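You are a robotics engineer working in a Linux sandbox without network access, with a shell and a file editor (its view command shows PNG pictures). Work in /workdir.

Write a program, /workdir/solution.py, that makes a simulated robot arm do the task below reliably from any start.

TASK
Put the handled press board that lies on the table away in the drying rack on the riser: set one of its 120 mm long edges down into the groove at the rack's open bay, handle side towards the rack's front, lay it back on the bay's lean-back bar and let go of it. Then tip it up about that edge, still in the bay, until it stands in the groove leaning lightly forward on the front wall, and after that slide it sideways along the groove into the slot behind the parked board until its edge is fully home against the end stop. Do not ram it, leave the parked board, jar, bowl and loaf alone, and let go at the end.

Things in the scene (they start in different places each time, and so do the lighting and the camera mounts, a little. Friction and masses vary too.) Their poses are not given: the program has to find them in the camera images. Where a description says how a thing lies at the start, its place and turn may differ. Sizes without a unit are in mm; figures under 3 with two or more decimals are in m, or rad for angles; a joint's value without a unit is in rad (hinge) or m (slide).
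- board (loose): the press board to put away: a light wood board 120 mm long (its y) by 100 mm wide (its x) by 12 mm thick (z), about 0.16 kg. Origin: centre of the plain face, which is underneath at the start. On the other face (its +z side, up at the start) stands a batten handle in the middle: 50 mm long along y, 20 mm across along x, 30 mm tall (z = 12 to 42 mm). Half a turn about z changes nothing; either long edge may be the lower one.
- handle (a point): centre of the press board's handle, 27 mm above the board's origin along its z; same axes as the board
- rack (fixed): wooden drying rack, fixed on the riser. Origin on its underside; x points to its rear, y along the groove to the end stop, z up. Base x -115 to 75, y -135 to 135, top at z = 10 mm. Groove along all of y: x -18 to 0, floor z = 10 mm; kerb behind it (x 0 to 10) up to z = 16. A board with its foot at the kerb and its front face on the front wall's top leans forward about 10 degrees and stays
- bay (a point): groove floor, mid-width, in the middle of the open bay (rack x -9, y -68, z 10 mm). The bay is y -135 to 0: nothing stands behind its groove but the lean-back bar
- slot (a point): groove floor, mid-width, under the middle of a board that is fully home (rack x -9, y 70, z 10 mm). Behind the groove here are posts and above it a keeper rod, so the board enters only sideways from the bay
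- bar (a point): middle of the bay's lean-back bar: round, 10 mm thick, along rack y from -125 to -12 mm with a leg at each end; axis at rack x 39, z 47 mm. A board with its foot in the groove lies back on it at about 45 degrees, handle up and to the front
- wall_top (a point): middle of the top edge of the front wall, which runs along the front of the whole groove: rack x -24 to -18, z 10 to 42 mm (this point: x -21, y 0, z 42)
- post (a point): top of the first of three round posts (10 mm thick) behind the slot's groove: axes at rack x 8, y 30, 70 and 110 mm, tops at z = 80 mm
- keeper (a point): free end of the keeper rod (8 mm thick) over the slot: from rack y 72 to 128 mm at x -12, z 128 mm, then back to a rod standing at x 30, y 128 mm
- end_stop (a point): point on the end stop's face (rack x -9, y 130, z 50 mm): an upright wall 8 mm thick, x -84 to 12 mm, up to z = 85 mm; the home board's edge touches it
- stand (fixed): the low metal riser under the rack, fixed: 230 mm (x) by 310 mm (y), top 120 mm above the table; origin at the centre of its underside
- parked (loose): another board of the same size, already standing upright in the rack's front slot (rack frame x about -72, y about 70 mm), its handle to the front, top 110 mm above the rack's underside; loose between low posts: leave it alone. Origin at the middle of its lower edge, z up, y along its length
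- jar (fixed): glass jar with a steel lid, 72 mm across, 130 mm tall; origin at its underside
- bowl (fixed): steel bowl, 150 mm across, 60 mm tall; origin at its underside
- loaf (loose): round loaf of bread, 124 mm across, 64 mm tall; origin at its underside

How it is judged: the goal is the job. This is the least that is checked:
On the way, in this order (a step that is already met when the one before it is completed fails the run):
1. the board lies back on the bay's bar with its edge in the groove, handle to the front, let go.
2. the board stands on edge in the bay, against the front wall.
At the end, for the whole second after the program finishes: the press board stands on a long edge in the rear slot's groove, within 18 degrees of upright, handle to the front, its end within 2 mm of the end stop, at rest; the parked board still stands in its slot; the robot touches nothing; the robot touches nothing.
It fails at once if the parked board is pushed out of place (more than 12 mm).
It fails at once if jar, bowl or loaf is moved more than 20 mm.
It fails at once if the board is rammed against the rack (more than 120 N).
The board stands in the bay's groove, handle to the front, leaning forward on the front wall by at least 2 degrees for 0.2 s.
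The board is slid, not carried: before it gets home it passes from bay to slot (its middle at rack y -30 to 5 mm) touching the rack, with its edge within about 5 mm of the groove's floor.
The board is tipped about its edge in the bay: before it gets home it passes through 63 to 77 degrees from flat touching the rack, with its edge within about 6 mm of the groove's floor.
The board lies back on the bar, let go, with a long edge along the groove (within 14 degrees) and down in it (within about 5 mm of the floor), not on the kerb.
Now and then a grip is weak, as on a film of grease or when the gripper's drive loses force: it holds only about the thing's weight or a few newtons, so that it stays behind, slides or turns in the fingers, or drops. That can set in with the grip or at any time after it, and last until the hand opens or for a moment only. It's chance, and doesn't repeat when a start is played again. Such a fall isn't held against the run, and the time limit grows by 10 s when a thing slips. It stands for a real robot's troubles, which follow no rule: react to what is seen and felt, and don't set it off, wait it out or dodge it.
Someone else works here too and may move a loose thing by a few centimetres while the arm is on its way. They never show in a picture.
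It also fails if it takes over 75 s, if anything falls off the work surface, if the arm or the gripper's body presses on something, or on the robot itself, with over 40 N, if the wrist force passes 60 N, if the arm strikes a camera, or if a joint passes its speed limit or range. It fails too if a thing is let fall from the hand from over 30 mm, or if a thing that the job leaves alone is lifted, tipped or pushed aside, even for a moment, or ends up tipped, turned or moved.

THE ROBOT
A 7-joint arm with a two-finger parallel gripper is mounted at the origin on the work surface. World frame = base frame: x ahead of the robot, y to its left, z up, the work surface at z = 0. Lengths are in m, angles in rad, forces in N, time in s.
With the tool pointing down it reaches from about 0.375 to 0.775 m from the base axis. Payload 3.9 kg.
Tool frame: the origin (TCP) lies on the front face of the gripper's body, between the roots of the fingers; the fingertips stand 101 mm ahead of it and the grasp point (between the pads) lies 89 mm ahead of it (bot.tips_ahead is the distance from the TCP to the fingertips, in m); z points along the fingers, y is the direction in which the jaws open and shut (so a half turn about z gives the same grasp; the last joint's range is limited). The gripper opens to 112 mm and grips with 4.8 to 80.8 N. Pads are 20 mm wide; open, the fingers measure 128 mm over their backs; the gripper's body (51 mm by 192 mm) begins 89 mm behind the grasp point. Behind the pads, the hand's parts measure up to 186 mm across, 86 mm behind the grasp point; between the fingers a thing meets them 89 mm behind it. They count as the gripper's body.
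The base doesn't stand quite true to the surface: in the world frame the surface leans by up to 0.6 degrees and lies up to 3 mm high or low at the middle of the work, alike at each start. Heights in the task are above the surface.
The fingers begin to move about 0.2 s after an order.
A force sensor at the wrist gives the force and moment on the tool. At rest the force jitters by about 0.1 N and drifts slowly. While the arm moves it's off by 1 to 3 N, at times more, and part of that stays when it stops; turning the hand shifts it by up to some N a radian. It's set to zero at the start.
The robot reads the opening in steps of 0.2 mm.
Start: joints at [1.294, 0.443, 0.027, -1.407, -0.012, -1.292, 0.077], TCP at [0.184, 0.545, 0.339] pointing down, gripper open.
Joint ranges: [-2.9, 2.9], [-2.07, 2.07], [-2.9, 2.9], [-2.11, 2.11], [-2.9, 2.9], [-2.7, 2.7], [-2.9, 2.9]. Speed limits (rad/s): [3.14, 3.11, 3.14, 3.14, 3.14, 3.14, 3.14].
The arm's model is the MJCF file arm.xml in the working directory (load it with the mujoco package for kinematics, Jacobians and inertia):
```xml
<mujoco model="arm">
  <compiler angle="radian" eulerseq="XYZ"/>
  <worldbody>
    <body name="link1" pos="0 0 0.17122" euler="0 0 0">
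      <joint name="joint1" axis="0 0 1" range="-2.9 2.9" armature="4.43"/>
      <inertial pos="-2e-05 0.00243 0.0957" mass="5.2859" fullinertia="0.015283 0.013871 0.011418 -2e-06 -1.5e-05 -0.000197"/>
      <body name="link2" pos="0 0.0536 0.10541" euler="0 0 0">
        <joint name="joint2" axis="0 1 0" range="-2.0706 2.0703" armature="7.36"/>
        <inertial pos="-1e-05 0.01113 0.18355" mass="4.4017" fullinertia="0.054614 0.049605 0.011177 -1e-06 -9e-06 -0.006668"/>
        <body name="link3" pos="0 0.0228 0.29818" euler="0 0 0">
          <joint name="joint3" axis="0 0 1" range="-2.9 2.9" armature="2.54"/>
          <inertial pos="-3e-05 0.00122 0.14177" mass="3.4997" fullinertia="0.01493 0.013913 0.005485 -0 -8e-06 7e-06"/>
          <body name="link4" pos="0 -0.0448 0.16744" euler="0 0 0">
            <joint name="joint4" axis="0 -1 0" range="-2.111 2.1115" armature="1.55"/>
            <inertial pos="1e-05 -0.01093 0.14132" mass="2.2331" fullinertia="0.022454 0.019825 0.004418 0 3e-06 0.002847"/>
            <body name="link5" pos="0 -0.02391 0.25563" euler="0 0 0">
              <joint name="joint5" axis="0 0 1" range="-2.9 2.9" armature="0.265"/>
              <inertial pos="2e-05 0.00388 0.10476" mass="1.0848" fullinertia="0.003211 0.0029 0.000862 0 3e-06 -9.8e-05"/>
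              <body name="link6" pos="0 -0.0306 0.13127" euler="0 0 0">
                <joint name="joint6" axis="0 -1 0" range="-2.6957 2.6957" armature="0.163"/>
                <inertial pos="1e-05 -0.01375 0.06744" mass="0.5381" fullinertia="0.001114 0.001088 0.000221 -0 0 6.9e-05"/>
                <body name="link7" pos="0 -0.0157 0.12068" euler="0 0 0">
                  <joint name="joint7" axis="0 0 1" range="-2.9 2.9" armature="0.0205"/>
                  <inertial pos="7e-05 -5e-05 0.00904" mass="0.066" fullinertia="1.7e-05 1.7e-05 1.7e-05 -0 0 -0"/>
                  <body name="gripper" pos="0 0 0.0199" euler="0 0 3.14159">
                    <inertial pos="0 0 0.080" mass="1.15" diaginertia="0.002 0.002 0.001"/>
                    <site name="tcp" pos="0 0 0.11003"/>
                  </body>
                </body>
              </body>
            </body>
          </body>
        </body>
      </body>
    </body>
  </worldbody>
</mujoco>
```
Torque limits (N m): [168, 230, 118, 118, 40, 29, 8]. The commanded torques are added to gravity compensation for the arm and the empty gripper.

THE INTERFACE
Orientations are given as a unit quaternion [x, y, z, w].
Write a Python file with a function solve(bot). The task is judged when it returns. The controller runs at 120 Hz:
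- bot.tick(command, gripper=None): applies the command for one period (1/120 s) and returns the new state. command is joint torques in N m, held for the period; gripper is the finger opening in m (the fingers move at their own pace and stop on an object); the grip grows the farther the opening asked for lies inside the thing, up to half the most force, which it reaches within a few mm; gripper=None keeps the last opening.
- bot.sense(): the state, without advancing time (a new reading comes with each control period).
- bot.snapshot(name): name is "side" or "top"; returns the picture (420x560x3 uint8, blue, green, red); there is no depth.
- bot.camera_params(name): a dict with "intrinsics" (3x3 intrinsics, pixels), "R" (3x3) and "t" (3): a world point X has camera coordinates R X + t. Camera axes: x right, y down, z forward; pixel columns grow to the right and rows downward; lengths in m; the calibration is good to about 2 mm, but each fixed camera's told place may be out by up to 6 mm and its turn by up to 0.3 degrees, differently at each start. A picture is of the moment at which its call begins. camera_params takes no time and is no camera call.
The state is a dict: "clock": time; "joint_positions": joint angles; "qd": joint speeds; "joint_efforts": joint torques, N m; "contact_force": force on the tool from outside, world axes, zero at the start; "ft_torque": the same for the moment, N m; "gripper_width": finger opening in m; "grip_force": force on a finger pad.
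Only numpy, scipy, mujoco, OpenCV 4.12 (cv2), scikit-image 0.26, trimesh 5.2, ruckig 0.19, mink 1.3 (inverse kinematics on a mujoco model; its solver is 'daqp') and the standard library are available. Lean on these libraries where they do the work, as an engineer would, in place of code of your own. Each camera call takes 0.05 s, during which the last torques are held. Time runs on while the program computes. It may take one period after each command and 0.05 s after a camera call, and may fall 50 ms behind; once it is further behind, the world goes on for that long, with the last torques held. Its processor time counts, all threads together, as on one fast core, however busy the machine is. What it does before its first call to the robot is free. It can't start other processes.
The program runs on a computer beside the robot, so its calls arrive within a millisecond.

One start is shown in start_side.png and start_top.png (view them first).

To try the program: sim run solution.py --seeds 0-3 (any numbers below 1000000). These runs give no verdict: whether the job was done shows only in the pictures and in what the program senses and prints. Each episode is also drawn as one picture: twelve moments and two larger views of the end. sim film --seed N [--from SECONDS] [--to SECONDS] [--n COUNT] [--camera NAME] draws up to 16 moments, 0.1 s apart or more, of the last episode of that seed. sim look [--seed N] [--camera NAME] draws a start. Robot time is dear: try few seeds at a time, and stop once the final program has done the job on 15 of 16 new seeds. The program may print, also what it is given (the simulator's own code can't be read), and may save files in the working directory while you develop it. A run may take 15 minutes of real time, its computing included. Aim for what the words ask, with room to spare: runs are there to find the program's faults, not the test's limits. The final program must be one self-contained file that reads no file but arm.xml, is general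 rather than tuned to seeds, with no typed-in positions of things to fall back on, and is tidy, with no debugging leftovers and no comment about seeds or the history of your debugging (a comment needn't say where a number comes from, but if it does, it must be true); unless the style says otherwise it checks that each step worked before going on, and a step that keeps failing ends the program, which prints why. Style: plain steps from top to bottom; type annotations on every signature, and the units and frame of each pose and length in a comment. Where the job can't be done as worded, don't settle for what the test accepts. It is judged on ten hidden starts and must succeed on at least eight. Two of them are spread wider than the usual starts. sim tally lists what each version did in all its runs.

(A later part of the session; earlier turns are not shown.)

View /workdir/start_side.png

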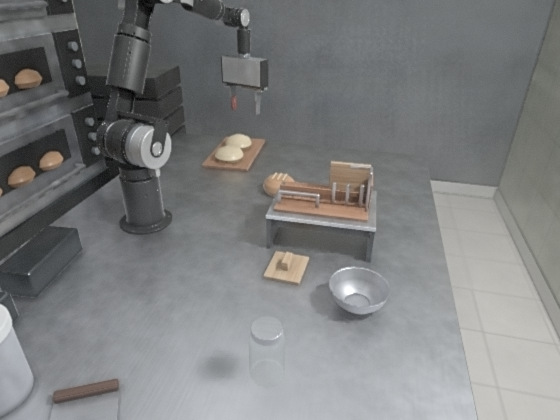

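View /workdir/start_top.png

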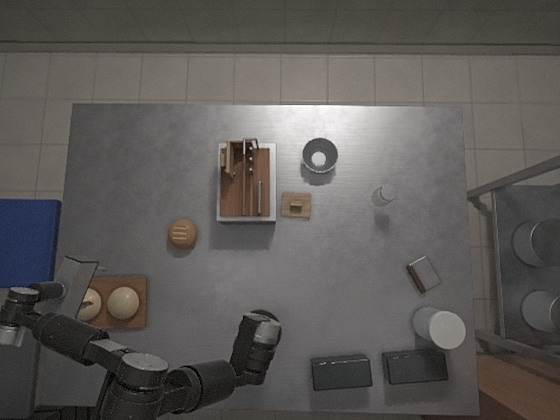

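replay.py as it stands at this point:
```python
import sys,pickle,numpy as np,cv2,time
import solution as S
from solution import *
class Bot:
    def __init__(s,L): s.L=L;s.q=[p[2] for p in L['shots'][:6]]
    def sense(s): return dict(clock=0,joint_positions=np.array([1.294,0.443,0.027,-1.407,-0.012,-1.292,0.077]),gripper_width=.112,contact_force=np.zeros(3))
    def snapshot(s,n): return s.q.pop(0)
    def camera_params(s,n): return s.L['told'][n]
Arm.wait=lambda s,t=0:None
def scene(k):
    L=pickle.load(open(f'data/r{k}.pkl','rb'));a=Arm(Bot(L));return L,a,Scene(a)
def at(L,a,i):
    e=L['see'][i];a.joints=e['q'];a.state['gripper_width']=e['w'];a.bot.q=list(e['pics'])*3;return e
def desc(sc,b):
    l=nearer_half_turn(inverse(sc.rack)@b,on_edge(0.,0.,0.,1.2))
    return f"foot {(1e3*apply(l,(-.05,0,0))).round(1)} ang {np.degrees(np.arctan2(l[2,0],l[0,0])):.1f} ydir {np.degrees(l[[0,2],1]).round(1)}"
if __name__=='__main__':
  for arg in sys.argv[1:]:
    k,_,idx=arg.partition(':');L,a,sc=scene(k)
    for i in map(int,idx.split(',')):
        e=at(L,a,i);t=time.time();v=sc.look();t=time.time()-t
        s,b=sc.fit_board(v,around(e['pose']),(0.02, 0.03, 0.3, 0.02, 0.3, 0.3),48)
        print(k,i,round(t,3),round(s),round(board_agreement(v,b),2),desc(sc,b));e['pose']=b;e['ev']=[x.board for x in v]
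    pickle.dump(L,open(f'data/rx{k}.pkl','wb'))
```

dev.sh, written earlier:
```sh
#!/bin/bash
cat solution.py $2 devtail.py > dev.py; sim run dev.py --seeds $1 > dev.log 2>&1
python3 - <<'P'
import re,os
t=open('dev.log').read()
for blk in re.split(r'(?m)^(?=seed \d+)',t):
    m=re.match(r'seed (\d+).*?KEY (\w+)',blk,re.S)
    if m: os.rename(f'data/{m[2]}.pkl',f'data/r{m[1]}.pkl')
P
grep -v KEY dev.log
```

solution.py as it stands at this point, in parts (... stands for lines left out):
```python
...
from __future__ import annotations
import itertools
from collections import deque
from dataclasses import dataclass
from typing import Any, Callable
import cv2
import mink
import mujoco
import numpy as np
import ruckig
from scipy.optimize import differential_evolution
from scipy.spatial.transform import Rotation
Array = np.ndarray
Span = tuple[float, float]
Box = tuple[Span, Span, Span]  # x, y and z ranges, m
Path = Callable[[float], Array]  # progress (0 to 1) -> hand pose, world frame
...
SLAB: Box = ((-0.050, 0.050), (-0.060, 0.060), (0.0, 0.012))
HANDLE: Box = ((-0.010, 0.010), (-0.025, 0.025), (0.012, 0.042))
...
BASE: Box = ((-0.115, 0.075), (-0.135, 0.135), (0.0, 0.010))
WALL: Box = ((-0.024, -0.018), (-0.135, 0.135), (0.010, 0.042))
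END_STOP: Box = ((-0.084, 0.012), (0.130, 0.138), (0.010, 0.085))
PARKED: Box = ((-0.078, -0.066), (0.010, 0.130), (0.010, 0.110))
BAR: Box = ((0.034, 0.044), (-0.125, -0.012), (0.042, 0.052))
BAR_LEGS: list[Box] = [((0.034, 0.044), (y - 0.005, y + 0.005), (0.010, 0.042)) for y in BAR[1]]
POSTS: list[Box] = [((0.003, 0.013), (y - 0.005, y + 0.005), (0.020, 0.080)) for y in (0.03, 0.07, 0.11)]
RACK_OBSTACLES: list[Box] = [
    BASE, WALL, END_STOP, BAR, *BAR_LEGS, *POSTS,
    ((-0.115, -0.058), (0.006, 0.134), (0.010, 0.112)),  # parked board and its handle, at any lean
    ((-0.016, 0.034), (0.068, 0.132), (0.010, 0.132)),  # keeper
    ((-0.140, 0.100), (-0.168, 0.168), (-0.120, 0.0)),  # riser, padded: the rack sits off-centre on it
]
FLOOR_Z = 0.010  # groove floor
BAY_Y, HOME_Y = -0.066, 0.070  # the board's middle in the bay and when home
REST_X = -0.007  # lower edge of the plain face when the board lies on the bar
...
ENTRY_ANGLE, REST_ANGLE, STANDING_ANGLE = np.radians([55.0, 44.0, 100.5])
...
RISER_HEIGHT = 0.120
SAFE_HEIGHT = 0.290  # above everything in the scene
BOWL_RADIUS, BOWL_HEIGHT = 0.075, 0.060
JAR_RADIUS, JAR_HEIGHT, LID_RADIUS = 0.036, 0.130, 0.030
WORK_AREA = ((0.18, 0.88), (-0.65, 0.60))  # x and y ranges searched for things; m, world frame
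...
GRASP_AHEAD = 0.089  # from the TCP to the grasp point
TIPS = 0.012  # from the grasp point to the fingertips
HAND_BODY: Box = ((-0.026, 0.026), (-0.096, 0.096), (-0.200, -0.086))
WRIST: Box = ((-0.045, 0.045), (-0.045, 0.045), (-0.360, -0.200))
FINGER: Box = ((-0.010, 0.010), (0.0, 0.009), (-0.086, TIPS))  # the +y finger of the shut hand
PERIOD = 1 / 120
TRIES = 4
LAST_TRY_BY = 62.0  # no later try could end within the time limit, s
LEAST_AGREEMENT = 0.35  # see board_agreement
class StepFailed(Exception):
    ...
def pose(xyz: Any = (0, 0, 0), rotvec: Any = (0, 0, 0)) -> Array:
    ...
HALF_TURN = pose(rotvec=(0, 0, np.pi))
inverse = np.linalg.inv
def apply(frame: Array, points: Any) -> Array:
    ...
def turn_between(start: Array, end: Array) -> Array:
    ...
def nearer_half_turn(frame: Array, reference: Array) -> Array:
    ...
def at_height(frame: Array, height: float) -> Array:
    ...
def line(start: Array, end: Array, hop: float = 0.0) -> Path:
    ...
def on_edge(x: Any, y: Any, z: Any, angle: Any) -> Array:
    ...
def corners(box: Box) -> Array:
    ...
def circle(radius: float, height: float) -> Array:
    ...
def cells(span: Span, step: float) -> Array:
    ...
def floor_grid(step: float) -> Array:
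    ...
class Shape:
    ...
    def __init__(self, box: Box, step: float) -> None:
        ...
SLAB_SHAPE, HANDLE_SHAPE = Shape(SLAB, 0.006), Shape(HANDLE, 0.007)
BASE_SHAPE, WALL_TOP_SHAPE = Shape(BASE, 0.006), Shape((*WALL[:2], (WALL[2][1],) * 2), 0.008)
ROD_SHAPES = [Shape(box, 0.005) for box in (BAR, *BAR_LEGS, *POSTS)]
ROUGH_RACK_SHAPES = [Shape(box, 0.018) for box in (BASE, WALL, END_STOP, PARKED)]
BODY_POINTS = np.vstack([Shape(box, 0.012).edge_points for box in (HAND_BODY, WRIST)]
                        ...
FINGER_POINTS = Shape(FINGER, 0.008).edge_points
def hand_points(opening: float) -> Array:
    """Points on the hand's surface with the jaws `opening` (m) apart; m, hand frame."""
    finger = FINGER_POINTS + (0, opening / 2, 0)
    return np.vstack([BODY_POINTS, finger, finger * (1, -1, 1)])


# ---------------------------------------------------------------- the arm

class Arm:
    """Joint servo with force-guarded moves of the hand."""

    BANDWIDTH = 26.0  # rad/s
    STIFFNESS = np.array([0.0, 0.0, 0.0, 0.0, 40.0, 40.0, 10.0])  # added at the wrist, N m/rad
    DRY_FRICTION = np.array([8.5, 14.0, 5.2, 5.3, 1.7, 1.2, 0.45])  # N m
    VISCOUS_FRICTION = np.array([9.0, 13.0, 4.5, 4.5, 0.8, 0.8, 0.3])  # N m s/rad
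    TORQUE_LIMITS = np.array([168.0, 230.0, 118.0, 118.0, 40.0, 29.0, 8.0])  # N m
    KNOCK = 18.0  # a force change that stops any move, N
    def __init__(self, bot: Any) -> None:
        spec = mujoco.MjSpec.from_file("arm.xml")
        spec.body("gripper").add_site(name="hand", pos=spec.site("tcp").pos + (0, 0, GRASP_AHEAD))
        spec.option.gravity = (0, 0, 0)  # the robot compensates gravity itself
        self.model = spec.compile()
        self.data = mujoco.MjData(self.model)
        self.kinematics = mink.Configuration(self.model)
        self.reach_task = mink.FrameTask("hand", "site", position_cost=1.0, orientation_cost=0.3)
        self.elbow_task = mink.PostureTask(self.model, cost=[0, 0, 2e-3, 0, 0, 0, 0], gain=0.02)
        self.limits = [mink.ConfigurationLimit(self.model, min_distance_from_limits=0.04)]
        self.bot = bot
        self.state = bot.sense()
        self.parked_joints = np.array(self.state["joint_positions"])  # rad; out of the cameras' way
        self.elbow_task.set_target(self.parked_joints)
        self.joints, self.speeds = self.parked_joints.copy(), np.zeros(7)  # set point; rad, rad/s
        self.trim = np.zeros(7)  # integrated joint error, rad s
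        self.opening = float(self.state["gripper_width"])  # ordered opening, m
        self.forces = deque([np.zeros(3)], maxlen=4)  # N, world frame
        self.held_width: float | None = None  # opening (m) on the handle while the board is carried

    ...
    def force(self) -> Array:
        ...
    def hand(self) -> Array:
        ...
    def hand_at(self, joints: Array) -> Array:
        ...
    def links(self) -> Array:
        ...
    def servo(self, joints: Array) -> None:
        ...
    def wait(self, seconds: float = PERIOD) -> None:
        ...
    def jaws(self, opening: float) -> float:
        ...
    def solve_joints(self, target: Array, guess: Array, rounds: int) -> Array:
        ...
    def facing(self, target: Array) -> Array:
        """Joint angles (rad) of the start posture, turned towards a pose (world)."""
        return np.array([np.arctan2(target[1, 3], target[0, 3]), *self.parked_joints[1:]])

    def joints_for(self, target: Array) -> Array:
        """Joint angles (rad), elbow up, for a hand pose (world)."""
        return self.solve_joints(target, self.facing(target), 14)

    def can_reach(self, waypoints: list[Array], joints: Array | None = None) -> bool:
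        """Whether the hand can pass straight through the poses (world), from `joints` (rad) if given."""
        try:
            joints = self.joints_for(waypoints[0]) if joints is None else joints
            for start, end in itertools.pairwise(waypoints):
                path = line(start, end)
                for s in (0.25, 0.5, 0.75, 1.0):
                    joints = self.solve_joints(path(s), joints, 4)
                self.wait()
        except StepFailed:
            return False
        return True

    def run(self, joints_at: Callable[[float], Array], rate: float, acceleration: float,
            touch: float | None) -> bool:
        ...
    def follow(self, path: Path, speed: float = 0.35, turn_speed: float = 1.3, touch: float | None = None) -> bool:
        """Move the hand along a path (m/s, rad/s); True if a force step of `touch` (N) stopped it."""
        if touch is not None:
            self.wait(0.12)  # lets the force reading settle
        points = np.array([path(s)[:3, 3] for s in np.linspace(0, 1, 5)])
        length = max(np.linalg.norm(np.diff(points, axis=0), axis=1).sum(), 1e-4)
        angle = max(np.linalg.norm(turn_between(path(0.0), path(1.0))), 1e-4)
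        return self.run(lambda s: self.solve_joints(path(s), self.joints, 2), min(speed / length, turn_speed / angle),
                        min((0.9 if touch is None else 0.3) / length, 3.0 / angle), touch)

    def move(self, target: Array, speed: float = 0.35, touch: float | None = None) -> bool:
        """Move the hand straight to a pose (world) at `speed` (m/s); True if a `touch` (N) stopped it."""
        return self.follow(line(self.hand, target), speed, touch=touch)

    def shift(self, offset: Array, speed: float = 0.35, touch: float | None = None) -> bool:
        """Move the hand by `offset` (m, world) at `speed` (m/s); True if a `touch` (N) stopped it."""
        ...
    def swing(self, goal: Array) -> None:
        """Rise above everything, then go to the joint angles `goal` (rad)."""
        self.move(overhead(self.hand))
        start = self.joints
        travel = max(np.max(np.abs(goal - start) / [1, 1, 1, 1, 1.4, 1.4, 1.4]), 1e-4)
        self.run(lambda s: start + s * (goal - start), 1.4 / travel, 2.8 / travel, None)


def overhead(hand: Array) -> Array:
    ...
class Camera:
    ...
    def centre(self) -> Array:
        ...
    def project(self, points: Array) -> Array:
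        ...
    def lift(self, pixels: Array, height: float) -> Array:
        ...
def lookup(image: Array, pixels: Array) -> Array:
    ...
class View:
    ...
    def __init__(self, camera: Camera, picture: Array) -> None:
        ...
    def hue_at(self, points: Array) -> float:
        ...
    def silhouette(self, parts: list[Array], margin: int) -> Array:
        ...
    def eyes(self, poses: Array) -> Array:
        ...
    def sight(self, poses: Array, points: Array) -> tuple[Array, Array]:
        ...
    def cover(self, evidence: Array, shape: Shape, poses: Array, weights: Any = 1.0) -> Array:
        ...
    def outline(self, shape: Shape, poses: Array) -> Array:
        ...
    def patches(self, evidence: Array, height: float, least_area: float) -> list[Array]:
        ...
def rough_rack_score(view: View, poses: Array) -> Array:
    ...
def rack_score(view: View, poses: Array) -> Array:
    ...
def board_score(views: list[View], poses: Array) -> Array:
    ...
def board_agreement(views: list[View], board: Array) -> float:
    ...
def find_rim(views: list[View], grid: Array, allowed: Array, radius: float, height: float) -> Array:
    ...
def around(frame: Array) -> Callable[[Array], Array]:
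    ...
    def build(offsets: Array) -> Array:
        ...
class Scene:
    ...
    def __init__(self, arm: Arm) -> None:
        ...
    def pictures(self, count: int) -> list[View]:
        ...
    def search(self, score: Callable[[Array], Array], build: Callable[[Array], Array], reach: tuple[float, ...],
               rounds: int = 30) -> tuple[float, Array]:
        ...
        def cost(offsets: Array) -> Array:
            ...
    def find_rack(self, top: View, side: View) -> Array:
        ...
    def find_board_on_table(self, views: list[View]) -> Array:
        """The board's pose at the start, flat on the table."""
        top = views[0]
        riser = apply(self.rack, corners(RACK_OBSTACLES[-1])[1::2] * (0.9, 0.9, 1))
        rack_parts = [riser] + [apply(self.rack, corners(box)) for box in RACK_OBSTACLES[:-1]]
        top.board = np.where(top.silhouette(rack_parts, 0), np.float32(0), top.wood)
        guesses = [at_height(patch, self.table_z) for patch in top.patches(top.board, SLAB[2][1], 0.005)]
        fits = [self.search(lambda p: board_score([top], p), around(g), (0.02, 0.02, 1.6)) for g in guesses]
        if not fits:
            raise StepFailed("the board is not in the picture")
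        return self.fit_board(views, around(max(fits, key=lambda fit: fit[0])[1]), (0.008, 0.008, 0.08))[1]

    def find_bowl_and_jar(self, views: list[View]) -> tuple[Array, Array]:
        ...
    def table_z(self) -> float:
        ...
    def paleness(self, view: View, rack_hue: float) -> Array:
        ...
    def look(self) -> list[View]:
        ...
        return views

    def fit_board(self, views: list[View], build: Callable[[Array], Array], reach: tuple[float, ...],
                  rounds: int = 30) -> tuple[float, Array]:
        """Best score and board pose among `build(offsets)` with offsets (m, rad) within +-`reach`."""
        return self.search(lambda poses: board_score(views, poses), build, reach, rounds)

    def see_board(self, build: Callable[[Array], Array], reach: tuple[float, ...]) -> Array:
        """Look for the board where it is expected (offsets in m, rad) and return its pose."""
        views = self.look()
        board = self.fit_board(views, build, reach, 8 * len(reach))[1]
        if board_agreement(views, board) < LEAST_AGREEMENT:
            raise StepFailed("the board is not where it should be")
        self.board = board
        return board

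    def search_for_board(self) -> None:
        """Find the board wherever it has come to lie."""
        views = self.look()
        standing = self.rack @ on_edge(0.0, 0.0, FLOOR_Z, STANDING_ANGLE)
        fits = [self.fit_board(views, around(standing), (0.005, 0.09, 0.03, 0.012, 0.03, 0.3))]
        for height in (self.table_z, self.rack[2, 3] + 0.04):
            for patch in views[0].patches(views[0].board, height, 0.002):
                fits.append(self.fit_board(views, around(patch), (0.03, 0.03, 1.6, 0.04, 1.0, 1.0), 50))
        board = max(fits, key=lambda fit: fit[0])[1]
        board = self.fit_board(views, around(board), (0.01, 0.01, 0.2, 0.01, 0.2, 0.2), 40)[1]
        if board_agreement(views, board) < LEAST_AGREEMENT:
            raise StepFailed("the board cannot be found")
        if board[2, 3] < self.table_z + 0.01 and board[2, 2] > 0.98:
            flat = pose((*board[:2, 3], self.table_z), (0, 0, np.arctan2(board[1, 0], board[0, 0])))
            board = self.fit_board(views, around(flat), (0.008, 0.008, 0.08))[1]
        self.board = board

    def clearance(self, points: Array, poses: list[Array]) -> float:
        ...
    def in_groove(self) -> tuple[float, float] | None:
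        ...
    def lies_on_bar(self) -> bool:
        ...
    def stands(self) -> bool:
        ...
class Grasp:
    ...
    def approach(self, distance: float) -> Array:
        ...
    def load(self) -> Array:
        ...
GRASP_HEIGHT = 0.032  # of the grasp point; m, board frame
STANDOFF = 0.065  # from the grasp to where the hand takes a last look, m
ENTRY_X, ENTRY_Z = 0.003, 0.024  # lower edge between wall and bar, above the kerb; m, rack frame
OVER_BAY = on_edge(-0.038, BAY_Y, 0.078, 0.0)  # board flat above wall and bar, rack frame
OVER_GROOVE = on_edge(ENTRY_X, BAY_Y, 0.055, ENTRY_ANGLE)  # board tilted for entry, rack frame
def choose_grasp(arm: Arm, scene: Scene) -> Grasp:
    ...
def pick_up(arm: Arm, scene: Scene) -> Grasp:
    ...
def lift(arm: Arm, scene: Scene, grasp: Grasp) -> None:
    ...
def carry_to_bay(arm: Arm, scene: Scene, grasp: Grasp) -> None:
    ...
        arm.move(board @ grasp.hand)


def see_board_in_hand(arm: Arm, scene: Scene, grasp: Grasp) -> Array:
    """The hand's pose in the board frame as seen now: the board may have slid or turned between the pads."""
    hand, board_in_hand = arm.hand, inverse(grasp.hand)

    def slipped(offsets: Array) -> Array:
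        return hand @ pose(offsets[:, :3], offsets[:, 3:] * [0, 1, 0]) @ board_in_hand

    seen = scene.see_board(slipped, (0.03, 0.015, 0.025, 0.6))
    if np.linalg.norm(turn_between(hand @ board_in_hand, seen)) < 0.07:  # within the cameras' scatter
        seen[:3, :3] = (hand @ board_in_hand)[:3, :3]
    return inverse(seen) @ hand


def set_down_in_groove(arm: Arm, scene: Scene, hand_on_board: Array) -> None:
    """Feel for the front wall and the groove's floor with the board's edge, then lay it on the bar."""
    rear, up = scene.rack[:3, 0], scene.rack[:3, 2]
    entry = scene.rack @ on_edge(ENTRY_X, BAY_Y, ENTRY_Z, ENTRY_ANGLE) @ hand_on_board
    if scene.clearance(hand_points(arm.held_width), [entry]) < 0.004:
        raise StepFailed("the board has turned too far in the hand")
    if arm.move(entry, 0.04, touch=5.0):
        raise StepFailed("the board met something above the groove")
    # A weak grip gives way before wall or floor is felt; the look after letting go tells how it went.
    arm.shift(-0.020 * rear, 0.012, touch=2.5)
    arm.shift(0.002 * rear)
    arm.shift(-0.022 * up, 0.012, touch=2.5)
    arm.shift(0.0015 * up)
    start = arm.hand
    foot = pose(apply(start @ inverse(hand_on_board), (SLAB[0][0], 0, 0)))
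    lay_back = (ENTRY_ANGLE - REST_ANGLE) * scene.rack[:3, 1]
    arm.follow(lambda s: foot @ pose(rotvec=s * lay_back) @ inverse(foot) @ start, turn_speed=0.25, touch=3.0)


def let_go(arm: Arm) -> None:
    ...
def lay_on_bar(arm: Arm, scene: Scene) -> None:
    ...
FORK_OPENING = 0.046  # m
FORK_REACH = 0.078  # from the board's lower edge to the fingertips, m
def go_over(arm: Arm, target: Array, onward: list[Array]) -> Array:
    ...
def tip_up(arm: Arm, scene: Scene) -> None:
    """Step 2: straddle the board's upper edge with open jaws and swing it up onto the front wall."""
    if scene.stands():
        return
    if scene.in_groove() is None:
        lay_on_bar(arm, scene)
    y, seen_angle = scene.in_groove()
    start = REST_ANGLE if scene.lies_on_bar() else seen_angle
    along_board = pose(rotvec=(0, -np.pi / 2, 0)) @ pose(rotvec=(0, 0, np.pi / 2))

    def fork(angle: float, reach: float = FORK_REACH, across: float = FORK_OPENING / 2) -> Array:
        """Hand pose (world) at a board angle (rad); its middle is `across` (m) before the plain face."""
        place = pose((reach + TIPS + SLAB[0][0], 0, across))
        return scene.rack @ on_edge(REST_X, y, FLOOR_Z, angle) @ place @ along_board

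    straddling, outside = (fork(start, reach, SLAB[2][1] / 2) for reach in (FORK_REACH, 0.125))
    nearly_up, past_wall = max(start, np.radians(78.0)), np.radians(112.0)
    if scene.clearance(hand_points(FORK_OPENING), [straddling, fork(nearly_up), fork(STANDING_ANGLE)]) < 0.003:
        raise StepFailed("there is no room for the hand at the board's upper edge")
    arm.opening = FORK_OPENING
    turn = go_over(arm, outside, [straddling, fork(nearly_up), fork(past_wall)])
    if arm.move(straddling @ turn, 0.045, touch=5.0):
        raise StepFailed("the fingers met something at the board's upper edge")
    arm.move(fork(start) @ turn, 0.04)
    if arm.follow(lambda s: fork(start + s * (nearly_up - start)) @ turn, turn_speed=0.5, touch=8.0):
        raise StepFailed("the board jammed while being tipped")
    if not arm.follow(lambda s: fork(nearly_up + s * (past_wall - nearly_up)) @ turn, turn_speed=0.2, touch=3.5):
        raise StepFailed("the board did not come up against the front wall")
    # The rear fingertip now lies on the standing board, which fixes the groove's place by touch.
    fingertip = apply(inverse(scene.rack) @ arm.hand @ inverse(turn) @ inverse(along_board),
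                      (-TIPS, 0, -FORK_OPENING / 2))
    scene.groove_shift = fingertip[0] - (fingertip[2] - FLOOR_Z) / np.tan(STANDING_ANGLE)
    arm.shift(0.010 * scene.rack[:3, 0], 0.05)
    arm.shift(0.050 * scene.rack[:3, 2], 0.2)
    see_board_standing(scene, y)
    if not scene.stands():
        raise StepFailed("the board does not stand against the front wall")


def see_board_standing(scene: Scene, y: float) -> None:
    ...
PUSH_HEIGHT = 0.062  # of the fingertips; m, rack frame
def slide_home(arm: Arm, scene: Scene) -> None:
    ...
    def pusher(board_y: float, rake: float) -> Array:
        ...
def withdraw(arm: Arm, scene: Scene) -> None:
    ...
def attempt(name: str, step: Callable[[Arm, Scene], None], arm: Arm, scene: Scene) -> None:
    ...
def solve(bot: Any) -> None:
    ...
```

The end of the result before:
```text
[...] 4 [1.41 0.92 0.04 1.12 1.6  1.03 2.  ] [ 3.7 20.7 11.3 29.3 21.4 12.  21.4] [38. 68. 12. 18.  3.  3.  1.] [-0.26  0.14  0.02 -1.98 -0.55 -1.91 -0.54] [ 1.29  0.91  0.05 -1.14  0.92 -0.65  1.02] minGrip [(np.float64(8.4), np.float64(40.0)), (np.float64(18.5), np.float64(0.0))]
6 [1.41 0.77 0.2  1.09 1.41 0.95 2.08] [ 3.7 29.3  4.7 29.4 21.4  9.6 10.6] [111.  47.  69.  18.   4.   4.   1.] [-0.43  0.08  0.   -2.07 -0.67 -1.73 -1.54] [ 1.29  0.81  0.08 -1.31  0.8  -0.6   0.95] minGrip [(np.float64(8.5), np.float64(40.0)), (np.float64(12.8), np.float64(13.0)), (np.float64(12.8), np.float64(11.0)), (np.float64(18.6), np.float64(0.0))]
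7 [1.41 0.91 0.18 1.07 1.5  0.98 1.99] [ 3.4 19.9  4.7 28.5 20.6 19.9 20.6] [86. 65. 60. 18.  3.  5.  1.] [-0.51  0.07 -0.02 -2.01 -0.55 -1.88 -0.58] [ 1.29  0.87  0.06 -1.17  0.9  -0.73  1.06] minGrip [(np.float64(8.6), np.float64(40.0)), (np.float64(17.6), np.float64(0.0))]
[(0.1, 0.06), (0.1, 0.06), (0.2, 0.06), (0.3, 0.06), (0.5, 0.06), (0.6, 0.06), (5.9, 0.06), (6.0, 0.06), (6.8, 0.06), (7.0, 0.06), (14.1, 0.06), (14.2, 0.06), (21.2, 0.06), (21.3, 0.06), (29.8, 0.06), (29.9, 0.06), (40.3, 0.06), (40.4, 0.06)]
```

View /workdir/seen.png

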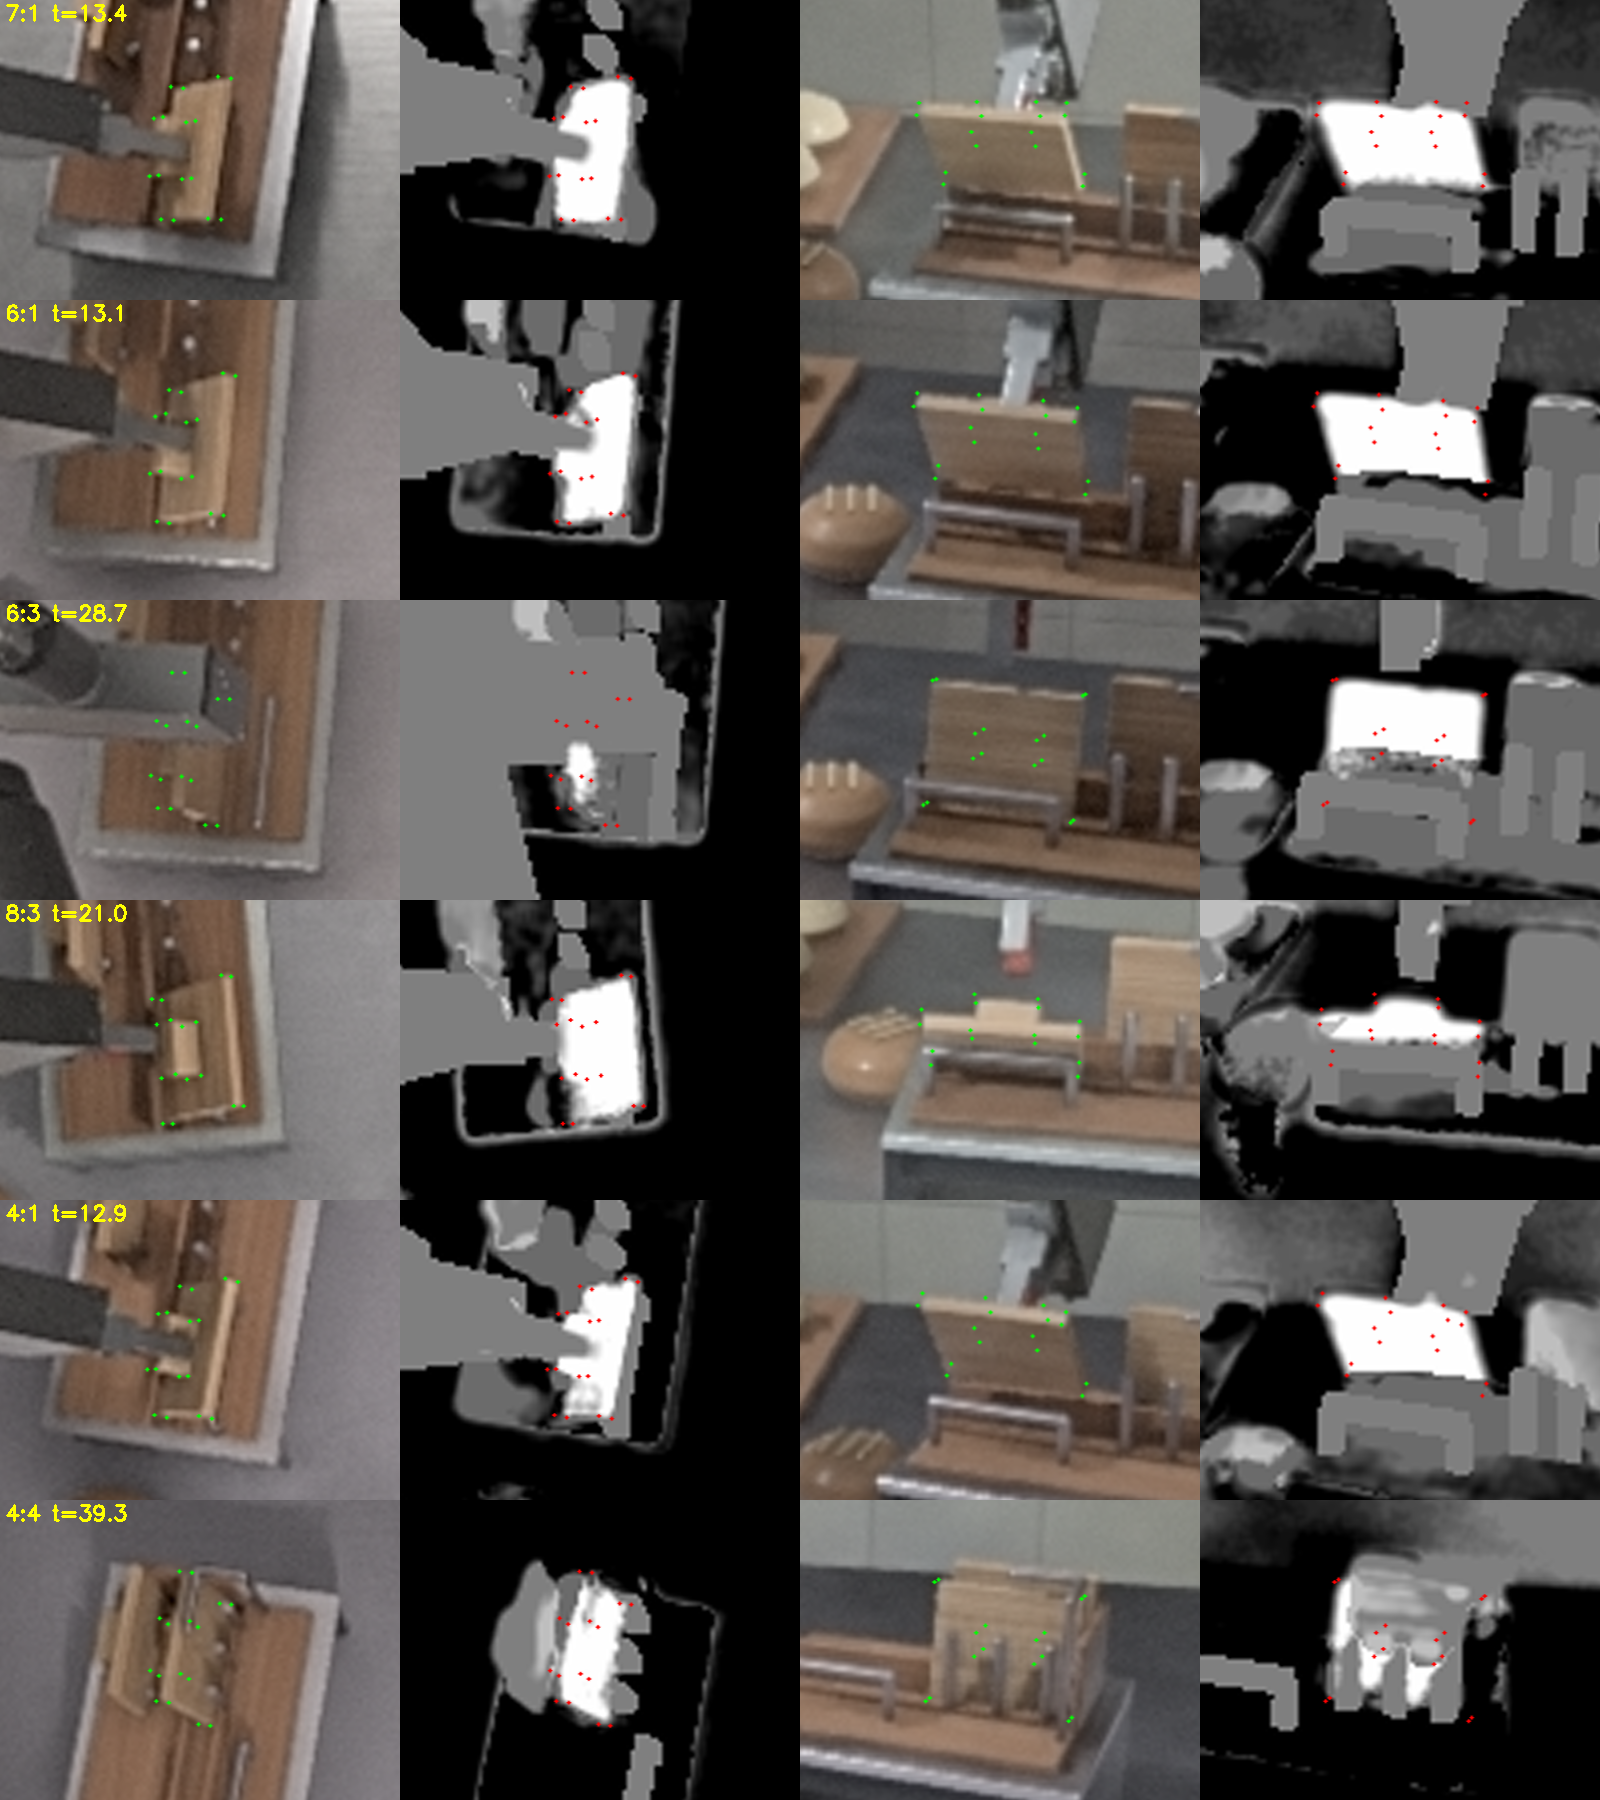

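```bash
cd /workdir; cat > t6.py <<'E'
from replay import *
for k,i in((0,1),(1,1),(2,2),(3,2),(4,1),(5,1),(6,1),(7,1),(8,2),(10,1)):
    L,a,sc=scene(k);e=at(L,a,i);v=sc.look();hand=a.hand;bh=inverse(hand)@sc.rack@OVER_GROOVE
    def sl(o,extra=0.):
        o=np.pad(o,((0,0),(0,4-o.shape[1])));return hand@pose(o[:,:3],(o[:,3:]+extra)*[0,1,0])@bh
    s0,b0=sc.fit_board(v,sl,(.03,.015,.025),28);s1,b1=sc.fit_board(v,sl,(.03,.015,.025,.6),36)
    o=[round(sc.fit_board(v,lambda o:sl(o,x),(.03,.015,.025),28)[0]/s0,3) for x in(-.2,-.1,.1,.2)]
    print(k,round(s0),round(s1/s0,3),desc(sc,b0),'|',desc(sc,b1),o)
E
python3 t6.py
```

```text
0 1269 1.0 foot [  0.6 -64.7  55. ] ang 55.0 ydir [0. 0.] | foot [  0.6 -64.8  55. ] ang 55.0 ydir [ 0.1 -0.1] [0.875, 0.96, 0.929, 0.859]
1 1364 1.001 foot [ -4.2 -62.2  59.5] ang 55.0 ydir [-0.  0.] | foot [ -4.1 -62.   59.3] ang 55.0 ydir [-0.3  0.2] [0.918, 0.971, 0.957, 0.89]
2 1425 1.0 foot [ -1.8 -65.1  51.2] ang 55.0 ydir [-0.  0.] | foot [ -1.9 -65.1  51.1] ang 55.0 ydir [-0.2  0.1] [0.837, 0.943, 0.951, 0.898]
3 1391 1.001 foot [  4.6 -62.7  54.9] ang 55.0 ydir [0. 0.] | foot [  4.3 -62.7  54.5] ang 55.0 ydir [-0.3  0.2] [0.837, 0.934, 0.957, 0.91]
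4 1241 1.006 foot [  0.6 -66.   57.7] ang 55.0 ydir [ 0. -0.] | foot [  0.5 -66.5  57.7] ang 55.0 ydir [ 1.  -0.7] [0.839, 0.948, 0.946, 0.894]
5 1384 1.0 foot [  1.  -67.   54.1] ang 55.0 ydir [-0.  0.] | foot [  0.8 -66.9  53.9] ang 55.0 ydir [ 0.3 -0.2] [0.854, 0.942, 0.93, 0.858]
6 1404 1.001 foot [  0.3 -70.9  57. ] ang 55.0 ydir [0. 0.] | foot [  0.4 -70.9  57.1] ang 55.0 ydir [-0.3  0.2] [0.822, 0.916, 0.963, 0.913]
7 1347 1.006 foot [  5.8 -67.9  60.2] ang 55.0 ydir [-0. -0.] | foot [  5.9 -66.1  61.3] ang 55.0 ydir [-4.4  3.1] [0.847, 0.933, 1.005, 0.955]
8 1440 1.0 foot [  3.5 -69.2  57.4] ang 55.0 ydir [0. 0.] | foot [  3.6 -69.   57.4] ang 55.0 ydir [-0.3  0.2] [0.831, 0.925, 0.952, 0.905]
10 1493 1.0 foot [  1.1 -69.3  61.7] ang 55.0 ydir [0. 0.] | foot [  1.2 -69.4  61.6] ang 55.2 ydir [0. 0.] [0.867, 0.924, 0.948, 0.884]
```

```bash
cd /workdir; python3 - <<'E'
s=open('solution.py').read()
def rep(a,b):
    global s
    assert s.count(a)==1,(s.count(a),a)
    s=s.replace(a,b)
rep("mink.PostureTask(self.model, cost=[0, 0, 2e-3, 0, 0, 0, 0], gain=0.02)","mink.DampingTask(self.model, cost=[0, 0, 0.02, 0, 0, 0, 0])  # keeps the elbow up")
rep("        self.elbow_task.set_target(self.parked_joints)\n","")
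a=s.index("    def can_reach(");b=s.index("    def run(")
s=s[:a]+'''    def trace(self, path: Path, joints: Array, steps: int) -> Array:
        """Joint angles (rad) at even steps along a path, starting from `joints` (rad)."""
        rows = [joints]
        for s in np.linspace(0.0, 1.0, steps + 1)[1:]:
            rows.append(self.solve_joints(path(s), rows[-1], 4))
        self.wait()
        return np.array(rows)

    def can_reach(self, waypoints: list[Array], joints: Array | None = None) -> bool:
        """Whether the hand can pass straight through the poses (world), from `joints` (rad) if given."""
        try:
            joints = self.joints_for(waypoints[0]) if joints is None else joints
            for start, end in itertools.pairwise(waypoints):
                joints = self.trace(line(start, end), joints, 6)[-1]
        except StepFailed:
            return False
        return True

'''+s[b:]
a=s.index("        points = np.array([path(s)[:3, 3]");b=s.index("    def move(self")
s=s[:a]+'''        steps = 10
        points = np.array([path(s)[:3, 3] for s in np.linspace(0.0, 1.0, steps + 1)])
        length = np.linalg.norm(np.diff(points, axis=0), axis=1).sum() + 1e-4  # m
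        angle = np.linalg.norm(turn_between(path(0.0), path(1.0))) + 1e-4  # rad
        travel = steps * np.abs(np.diff(self.trace(path, self.joints, steps), axis=0)).max() + 1e-4  # rad
        rate = min(speed / length, turn_speed / angle, self.JOINT_SPEED / travel)
        acceleration = min((0.9 if touch is None else 0.3) / length, 3.0 / angle)
        return self.run(lambda s: self.solve_joints(path(s), self.joints, 2), rate, acceleration, touch)

'''+s[b:]
rep("    KNOCK = 18.0","    JOINT_SPEED = 1.8  # rad/s\n    KNOCK = 18.0")
rep('''        travel = max(np.max(np.abs(goal - start) / [1, 1, 1, 1, 1.4, 1.4, 1.4]), 1e-4)
        self.run(lambda s: start + s * (goal - start), 1.4 / travel, 2.8 / travel, None)''','''        travel = np.abs(goal - start).max() + 1e-4  # rad
        self.run(lambda s: start + s * (goal - start), 0.85 * self.JOINT_SPEED / travel, 2.8 / travel, None)''')
a=s.index("    def slipped(offsets");b=s.index("def set_down_in_groove")
s=s[:a]+'''    def slipped(offsets: Array) -> Array:
        """Board poses (world) for rows of a shift (m, hand frame) and, optionally, a turn between the pads (rad)."""
        turns = offsets[:, 3:].sum(axis=1, keepdims=True) * [0, 1, 0]
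        return hand @ pose(offsets[:, :3], turns) @ board_in_hand

    views = scene.look()
    square_score, square = scene.fit_board(views, slipped, (0.03, 0.015, 0.025), 24)
    turned_score, turned = scene.fit_board(views, slipped, (0.03, 0.015, 0.025, 0.7))
    scene.confirm(views, turned if turned_score > 1.025 * square_score else square)
    return inverse(scene.board) @ hand


'''+s[b:]
rep('''    def see_board(self''','''    def confirm(self, views: list[View], board: Array) -> None:
        """Take `board` (world) as the board's pose if the views bear it out; fail if they do not."""
        if board_agreement(views, board) < LEAST_AGREEMENT:
            raise StepFailed("the board is not seen")
        self.board = board

    def see_board(self''')
rep('''        board = self.fit_board(views, build, reach, 8 * len(reach))[1]
        if board_agreement(views, board) < LEAST_AGREEMENT:
            raise StepFailed("the board is not where it should be")
        self.board = board
        return board
''','''        self.confirm(views, self.fit_board(views, build, reach, 8 * len(reach))[1])
        return self.board
''')
rep('''        if board_agreement(views, board) < LEAST_AGREEMENT:
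            raise StepFailed("the board cannot be found")
''','')
rep('''(0.008, 0.008, 0.08))[1]
        self.board = board
''','''(0.008, 0.008, 0.08))[1]
        self.confirm(views, board)
''')
rep('''    fingertip = apply(inverse(scene.rack) @ arm.hand @ inverse(turn) @ inverse(along_board),
                      (-TIPS, 0, -FORK_OPENING / 2))
''','''    hand = inverse(scene.rack) @ arm.hand_at(arm.state["joint_positions"])
    fingertip = apply(hand @ inverse(along_board @ turn), (-TIPS, 0, -arm.state["gripper_width"] / 2))
''')
open('solution.py','w').write(s)
E
cat > drop.py <<'E'

# ---- dev only: open the jaws once, at a chosen place, to exercise the recovery
_servo=Arm.servo; _D={'done':False,'until':-1,'t0':None}
def _servo2(s,j):
    sc=_L.get('scene'); t=s.state['clock']
    if sc and s.held_width and not _D['done']:
        if _D['t0'] is None: _D['t0']=t
        l=inverse(sc.rack)@s.hand; tilt=np.degrees(np.arccos(-l[2,2])); mode=MODES[int(abs(sc.cameras['top'].R[0,0])*1e7)%len(MODES)]
        if {'table':l[2,3]>0.05,'edge':l[0,3]<.16 and l[2,3]>.09,'bar':l[0,3]<.08 and l[2,3]>.09,'flat':l[0,3]<.02,'tilt':l[0,3]<.03 and tilt>20,'tilted':l[0,3]<.03 and tilt>54}[mode]:
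            _D.update(done=True,until=t+.12); print('   DROP',mode,round(t,1))
    o=s.opening
    if t<_D['until']: s.opening=s.held_width+.01 if s.held_width else o
    _servo(s,j); s.opening=o
Arm.servo=_servo2
E
for m in "9 table" "11 flat" "12 tilt" "13 bar"; do set -- $m; (cat drop.py; echo "MODES=['$2']") > d.py; ./dev.sh $1 d.py; done
```

```text
seed 9: ran (60.3 s)
  peaks (forces smoothed over 0.04 s; joint_speed as a share of its limit): {'wrist_N': 9.07, 'joint_speed': 0.53}; upsets: ['board was moved 22 mm at 5.1 s']
  printed:
    /workdir/dev.py:1046: RuntimeWarning: invalid value encountered in arccos
      l=inverse(sc.rack)@s.hand; tilt=np.degrees(np.arccos(-l[2,2])); mode=MODES[int(abs(sc.cameras['top'].R[0,0])*1e7)%len(MODES)]
       rack [0.518 0.222 0.121] -84 board [ 0.399 -0.156] gap 0.06 t 2.1
       see 6.0 agree 0.87 foot [ 364.1 -129.8 -120. ] ang 0.0 ydir [56.4  0. ] moved [-18. -12.   0.]
    The board has been moved; following it.
       see 7.1 agree 0.86 foot [ 364.  -129.8 -120. ] ang 0.0 ydir [56.4  0. ] moved [0. 0. 0.]
       grasp w 0.02 open 0.06 at 9.6 force 40
       DROP table 10.6
    11.2 s: lay the board on the bar: the board slipped out of the hand
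       see 15.9 agree 0.90 foot [ 355.5 -139.1 -120. ] ang 0.0 ydir [56.3  0. ] moved [-10.   7.   0.]
       see 19.8 agree 0.86 foot [ 354.6 -139.  -120. ] ang 0.0 ydir [56.3  0. ] moved [0. 1. 0.]
       grasp w 0.02 open 0.06 at 22.3 force 40
       see 27.3 agree 0.96 foot [ -3.5 -63.   55.4] ang 55.0 ydir [-0.  0.] moved [ 88. 350. 216.]
       touch 2.5 at 30.0 hand in rack [ -3.5 -69.   82.9]
       touch 2.5 at 31.6 hand in rack [ -1.5 -69.   68.2]
       see 34.7 agree 0.96 foot [-11.8 -67.4  10.4] ang 41.7 ydir [-1.7 -1.1] moved [ -3.  -1. -53.]
    34.7 s: lay the board on the bar: done
       touch 3.5 at 41.9 hand in rack [-39.7 -65.7  97. ]
       see 43.2 agree 0.96 foot [ -2.4 -65.   12. ] ang 92.9 ydir [0. 0.] moved [-3. 30. 18.]
    43.2 s: tip the board up: the board does not stand against the front wall
       see 46.7 agree 0.95 foot [ -5.2 -65.7   6.9] ang 98.5 ydir [-0.4 -0.7] moved [-1.  8. -6.]
    46.7 s: tip the board up: done
       touch 6.5 at 55.7 hand in rack [-16.7   2.5  73.9]
       see 58.6 agree 0.87 foot [-3.6 69.6 12. ] ang 100.2 ydir [0. 0.] moved [134.  14.   5.]
    58.6 s: slide the board home: done
       groove_shift 0.1
seed 9 drawn, picture: /workdir/pics/film_31_9.png
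1 run
seed 11: ran (65.54 s)
  peaks (forces smoothed over 0.04 s; joint_speed as a share of its limit): {'wrist_N': 24.32, 'joint_speed': 0.56}
  printed:
    /workdir/dev.py:1046: RuntimeWarning: invalid value encountered in arccos
      l=inverse(sc.rack)@s.hand; tilt=np.degrees(np.arccos(-l[2,2])); mode=MODES[int(abs(sc.cameras['top'].R[0,0])*1e7)%len(MODES)]
       rack [0.505 0.017 0.121] -100 board [ 0.465 -0.288] gap 0.07 t 2.1
       see 6.2 agree 0.95 foot [ 264.8   42.4 -120. ] ang 0.0 ydir [30.2  0. ] moved [ 0. -1.  0.]
       grasp w 0.02 open 0.06 at 8.7 force 40
       DROP flat 11.3
    12.0 s: lay the board on the bar: the board slipped out of the hand
       see 16.2 agree 0.98 foot [-39.3 -69.3  42.8] ang 5.7 ydir [-0.3 -1.5] moved [-30. 307. 168.]
       see 19.3 agree 0.97 foot [-38.6 -68.6  42.8] ang 5.7 ydir [ 0.8 -1.4] moved [-0. -1.  0.]
       grasp w 0.02 open 0.06 at 21.8 force 40
       see 25.2 agree 0.90 foot [ -0.3 -67.1  55.8] ang 55.0 ydir [-0. -0.] moved [ -1. -17.  49.]
       touch 2.5 at 27.8 hand in rack [ -5.6 -64.9  82.5]
       touch 2.5 at 29.2 hand in rack [ -3.6 -64.9  69.5]
       touch 3.0 at 30.4 hand in rack [  7.1 -64.9  69. ]
       see 32.3 agree 0.92 foot [-11.  -65.6   9.3] ang 43.2 ydir [ 0.8 -1. ] moved [  2.   3. -53.]
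    32.3 s: lay the board on the bar: done
       touch 3.5 at 39.5 hand in rack [-41.4 -65.5  96.3]
       see 40.9 agree 0.97 foot [ -3.9 -66.5  12. ] ang 100.0 ydir [-0.  0.] moved [ 6. 38. 18.]
    40.9 s: tip the board up: done
       touch 6.5 at 49.2 hand in rack [-17.9  10.   73.9]
    49.4 s: slide the board home: the hand ran into something
       see 53.7 agree 0.75 foot [-2.3 69.3 14.7] ang 99.4 ydir [-0.8  0. ] moved [133. -26.   3.]
       touch 6.5 at 60.7 hand in rack [-17.9   7.2  73.9]
       see 63.8 agree 0.75 foot [-3.4 69.3 12. ] ang 99.2 ydir [-0.  0.] moved [ 0.  1. -3.]
    63.8 s: slide the board home: done
       groove_shift -1.0
seed 11 drawn, picture: /workdir/pics/film_32_11.png
1 run
seed 12: ran (80.07 s)
  peaks (forces smoothed over 0.04 s; joint_speed as a share of its limit): {'wrist_N': 9.33, 'joint_speed': 0.56}
  printed:
    /workdir/dev.py:1046: RuntimeWarning: invalid value encountered in arccos
      l=inverse(sc.rack)@s.hand; tilt=np.degrees(np.arccos(-l[2,2])); mode=MODES[int(abs(sc.cameras['top'].R[0,0])*1e7)%len(MODES)]
       rack [0.544 0.115 0.12 ] -97 board [ 0.474 -0.166] gap 0.09 t 2.1
       see 6.0 agree 0.97 foot [ 236.5  -30.  -120. ] ang 0.0 ydir [5.2 0. ] moved [-1.  2.  0.]
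       grasp w 0.02 open 0.06 at 8.6 force 40
    9.0 s: lay the board on the bar: the board slipped out of the hand
       see 14.4 agree 0.96 foot [ 236.3  -29.6 -120. ] ang 0.0 ydir [4.6 0. ] moved [1. 0. 0.]
       see 18.3 agree 0.97 foot [ 233.9  -30.3 -120. ] ang 0.0 ydir [4.4 0. ] moved [-0.  2.  0.]
       grasp w 0.02 open 0.06 at 20.8 force 40
    21.3 s: lay the board on the bar: the grip has gone weak
       touch 3.0 at 22.3 hand in rack [286.2 -33.6 -81.1]
       see 28.2 agree 0.96 foot [ 233.5  -31.7 -120. ] ang 0.0 ydir [3.6 0. ] moved [-1.  0.  0.]
       see 32.1 agree 0.98 foot [ 230.5  -32.4 -120. ] ang 0.0 ydir [4.4 0. ] moved [-1.  3.  0.]
       grasp w 0.02 open 0.06 at 34.6 force 40
       DROP tilt 37.9
    38.5 s: lay the board on the bar: the board slipped out of the hand
       see 42.8 agree 0.97 foot [-27.1 -63.9  47.4] ang 4.1 ydir [ 0.2 -2. ] moved [  6. 259. 171.]
       see 45.8 agree 0.97 foot [-26.9 -63.9  47.4] ang 4.1 ydir [ 0.4 -2. ] moved [-0. -0.  0.]
       grasp w 0.02 open 0.06 at 48.3 force 40
       see 51.7 agree 0.94 foot [ -5.  -67.   54.7] ang 55.0 ydir [-0.  0.] moved [-3. -0. 45.]
       touch 2.5 at 54.6 hand in rack [ -5.7 -65.   83.7]
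       touch 2.5 at 56.0 hand in rack [ -3.7 -65.   71.3]
       touch 3.0 at 57.1 hand in rack [  5.8 -65.   70.3]
       see 59.0 agree 0.92 foot [-12.4 -66.7  11.7] ang 41.5 ydir [-0.3 -2. ] moved [  1.  -2. -51.]
    59.0 s: lay the board on the bar: done
       touch 3.5 at 66.1 hand in rack [-38.4 -65.4  97.4]
       see 67.4 agree 0.97 foot [ -3.8 -65.   12. ] ang 100.6 ydir [-0.  0.] moved [ 5. 38. 16.]
    67.4 s: tip the board up: done
       touch 6.5 at 75.4 hand in rack [-15.2   5.2  73.9]
       see 78.4 agree 0.85 foot [-3.9 68.4 12. ] ang 100.2 ydir [-0.  0.] moved [132. -18.   0.]
    78.4 s: slide the board home: done
       groove_shift 1.6
seed 12 drawn, picture: /workdir/pics/film_33_12.png
1 run
seed 13: ran (53.64 s)
  peaks (forces smoothed over 0.04 s; joint_speed as a share of its limit): {'wrist_N': 8.36, 'joint_speed': 0.49}; upsets: ['board was moved 32 mm at 4.8 s']
  printed:
    /workdir/dev.py:1046: RuntimeWarning: invalid value encountered in arccos
      l=inverse(sc.rack)@s.hand; tilt=np.degrees(np.arccos(-l[2,2])); mode=MODES[int(abs(sc.cameras['top'].R[0,0])*1e7)%len(MODES)]
       rack [0.62  0.046 0.121] -96 board [ 0.449 -0.164] gap 0.13 t 2.1
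       see 6.0 agree 0.93 foot [ 233.7 -119.4 -120. ] ang 0.0 ydir [52.7  0. ] moved [-19. -26.   0.]
    The board has been moved; following it.
       see 7.1 agree 0.93 foot [ 233.8 -119.3 -120. ] ang 0.0 ydir [52.8  0. ] moved [ 0. -0.  0.]
       grasp w 0.02 open 0.06 at 9.6 force 40
       DROP bar 12.0
    12.5 s: lay the board on the bar: the board slipped out of the hand
       see 16.8 agree 0.98 foot [-42.7 -61.1  35. ] ang 8.6 ydir [-3.2 -0.8] moved [131. 235. 163.]
       see 19.8 agree 0.98 foot [-42.2 -60.9  35.1] ang 8.6 ydir [-3.  -0.7] moved [-0. -0.  0.]
       grasp w 0.02 open 0.06 at 22.3 force 40
       see 25.8 agree 0.97 foot [ -4.9 -66.9  57.3] ang 55.0 ydir [-0.  0.] moved [-10. -16.  56.]
       touch 2.5 at 28.3 hand in rack [  0.5 -65.1  81. ]
       touch 2.5 at 29.9 hand in rack [  2.5 -65.1  66.9]
       see 33.0 agree 0.97 foot [ -8.2 -66.3   9.1] ang 42.5 ydir [-0.2 -0.3] moved [  0.  -5. -55.]
    33.0 s: lay the board on the bar: done
       touch 3.5 at 40.0 hand in rack [-36.6 -65.9  98. ]
       see 41.3 agree 0.96 foot [ -0.4 -65.2  12. ] ang 101.2 ydir [0. 0.] moved [ 4. 38. 18.]
    41.3 s: tip the board up: done
       touch 6.5 at 48.8 hand in rack [-13.9   0.1  73.9]
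       see 51.9 agree 0.88 foot [-3.1 71.3 12. ] ang 100.5 ydir [0. 0.] moved [136. -11.   0.]
    51.9 s: slide the board home: done
       groove_shift 3.0
seed 13 drawn, picture: /workdir/pics/film_34_13.png
1 run
```

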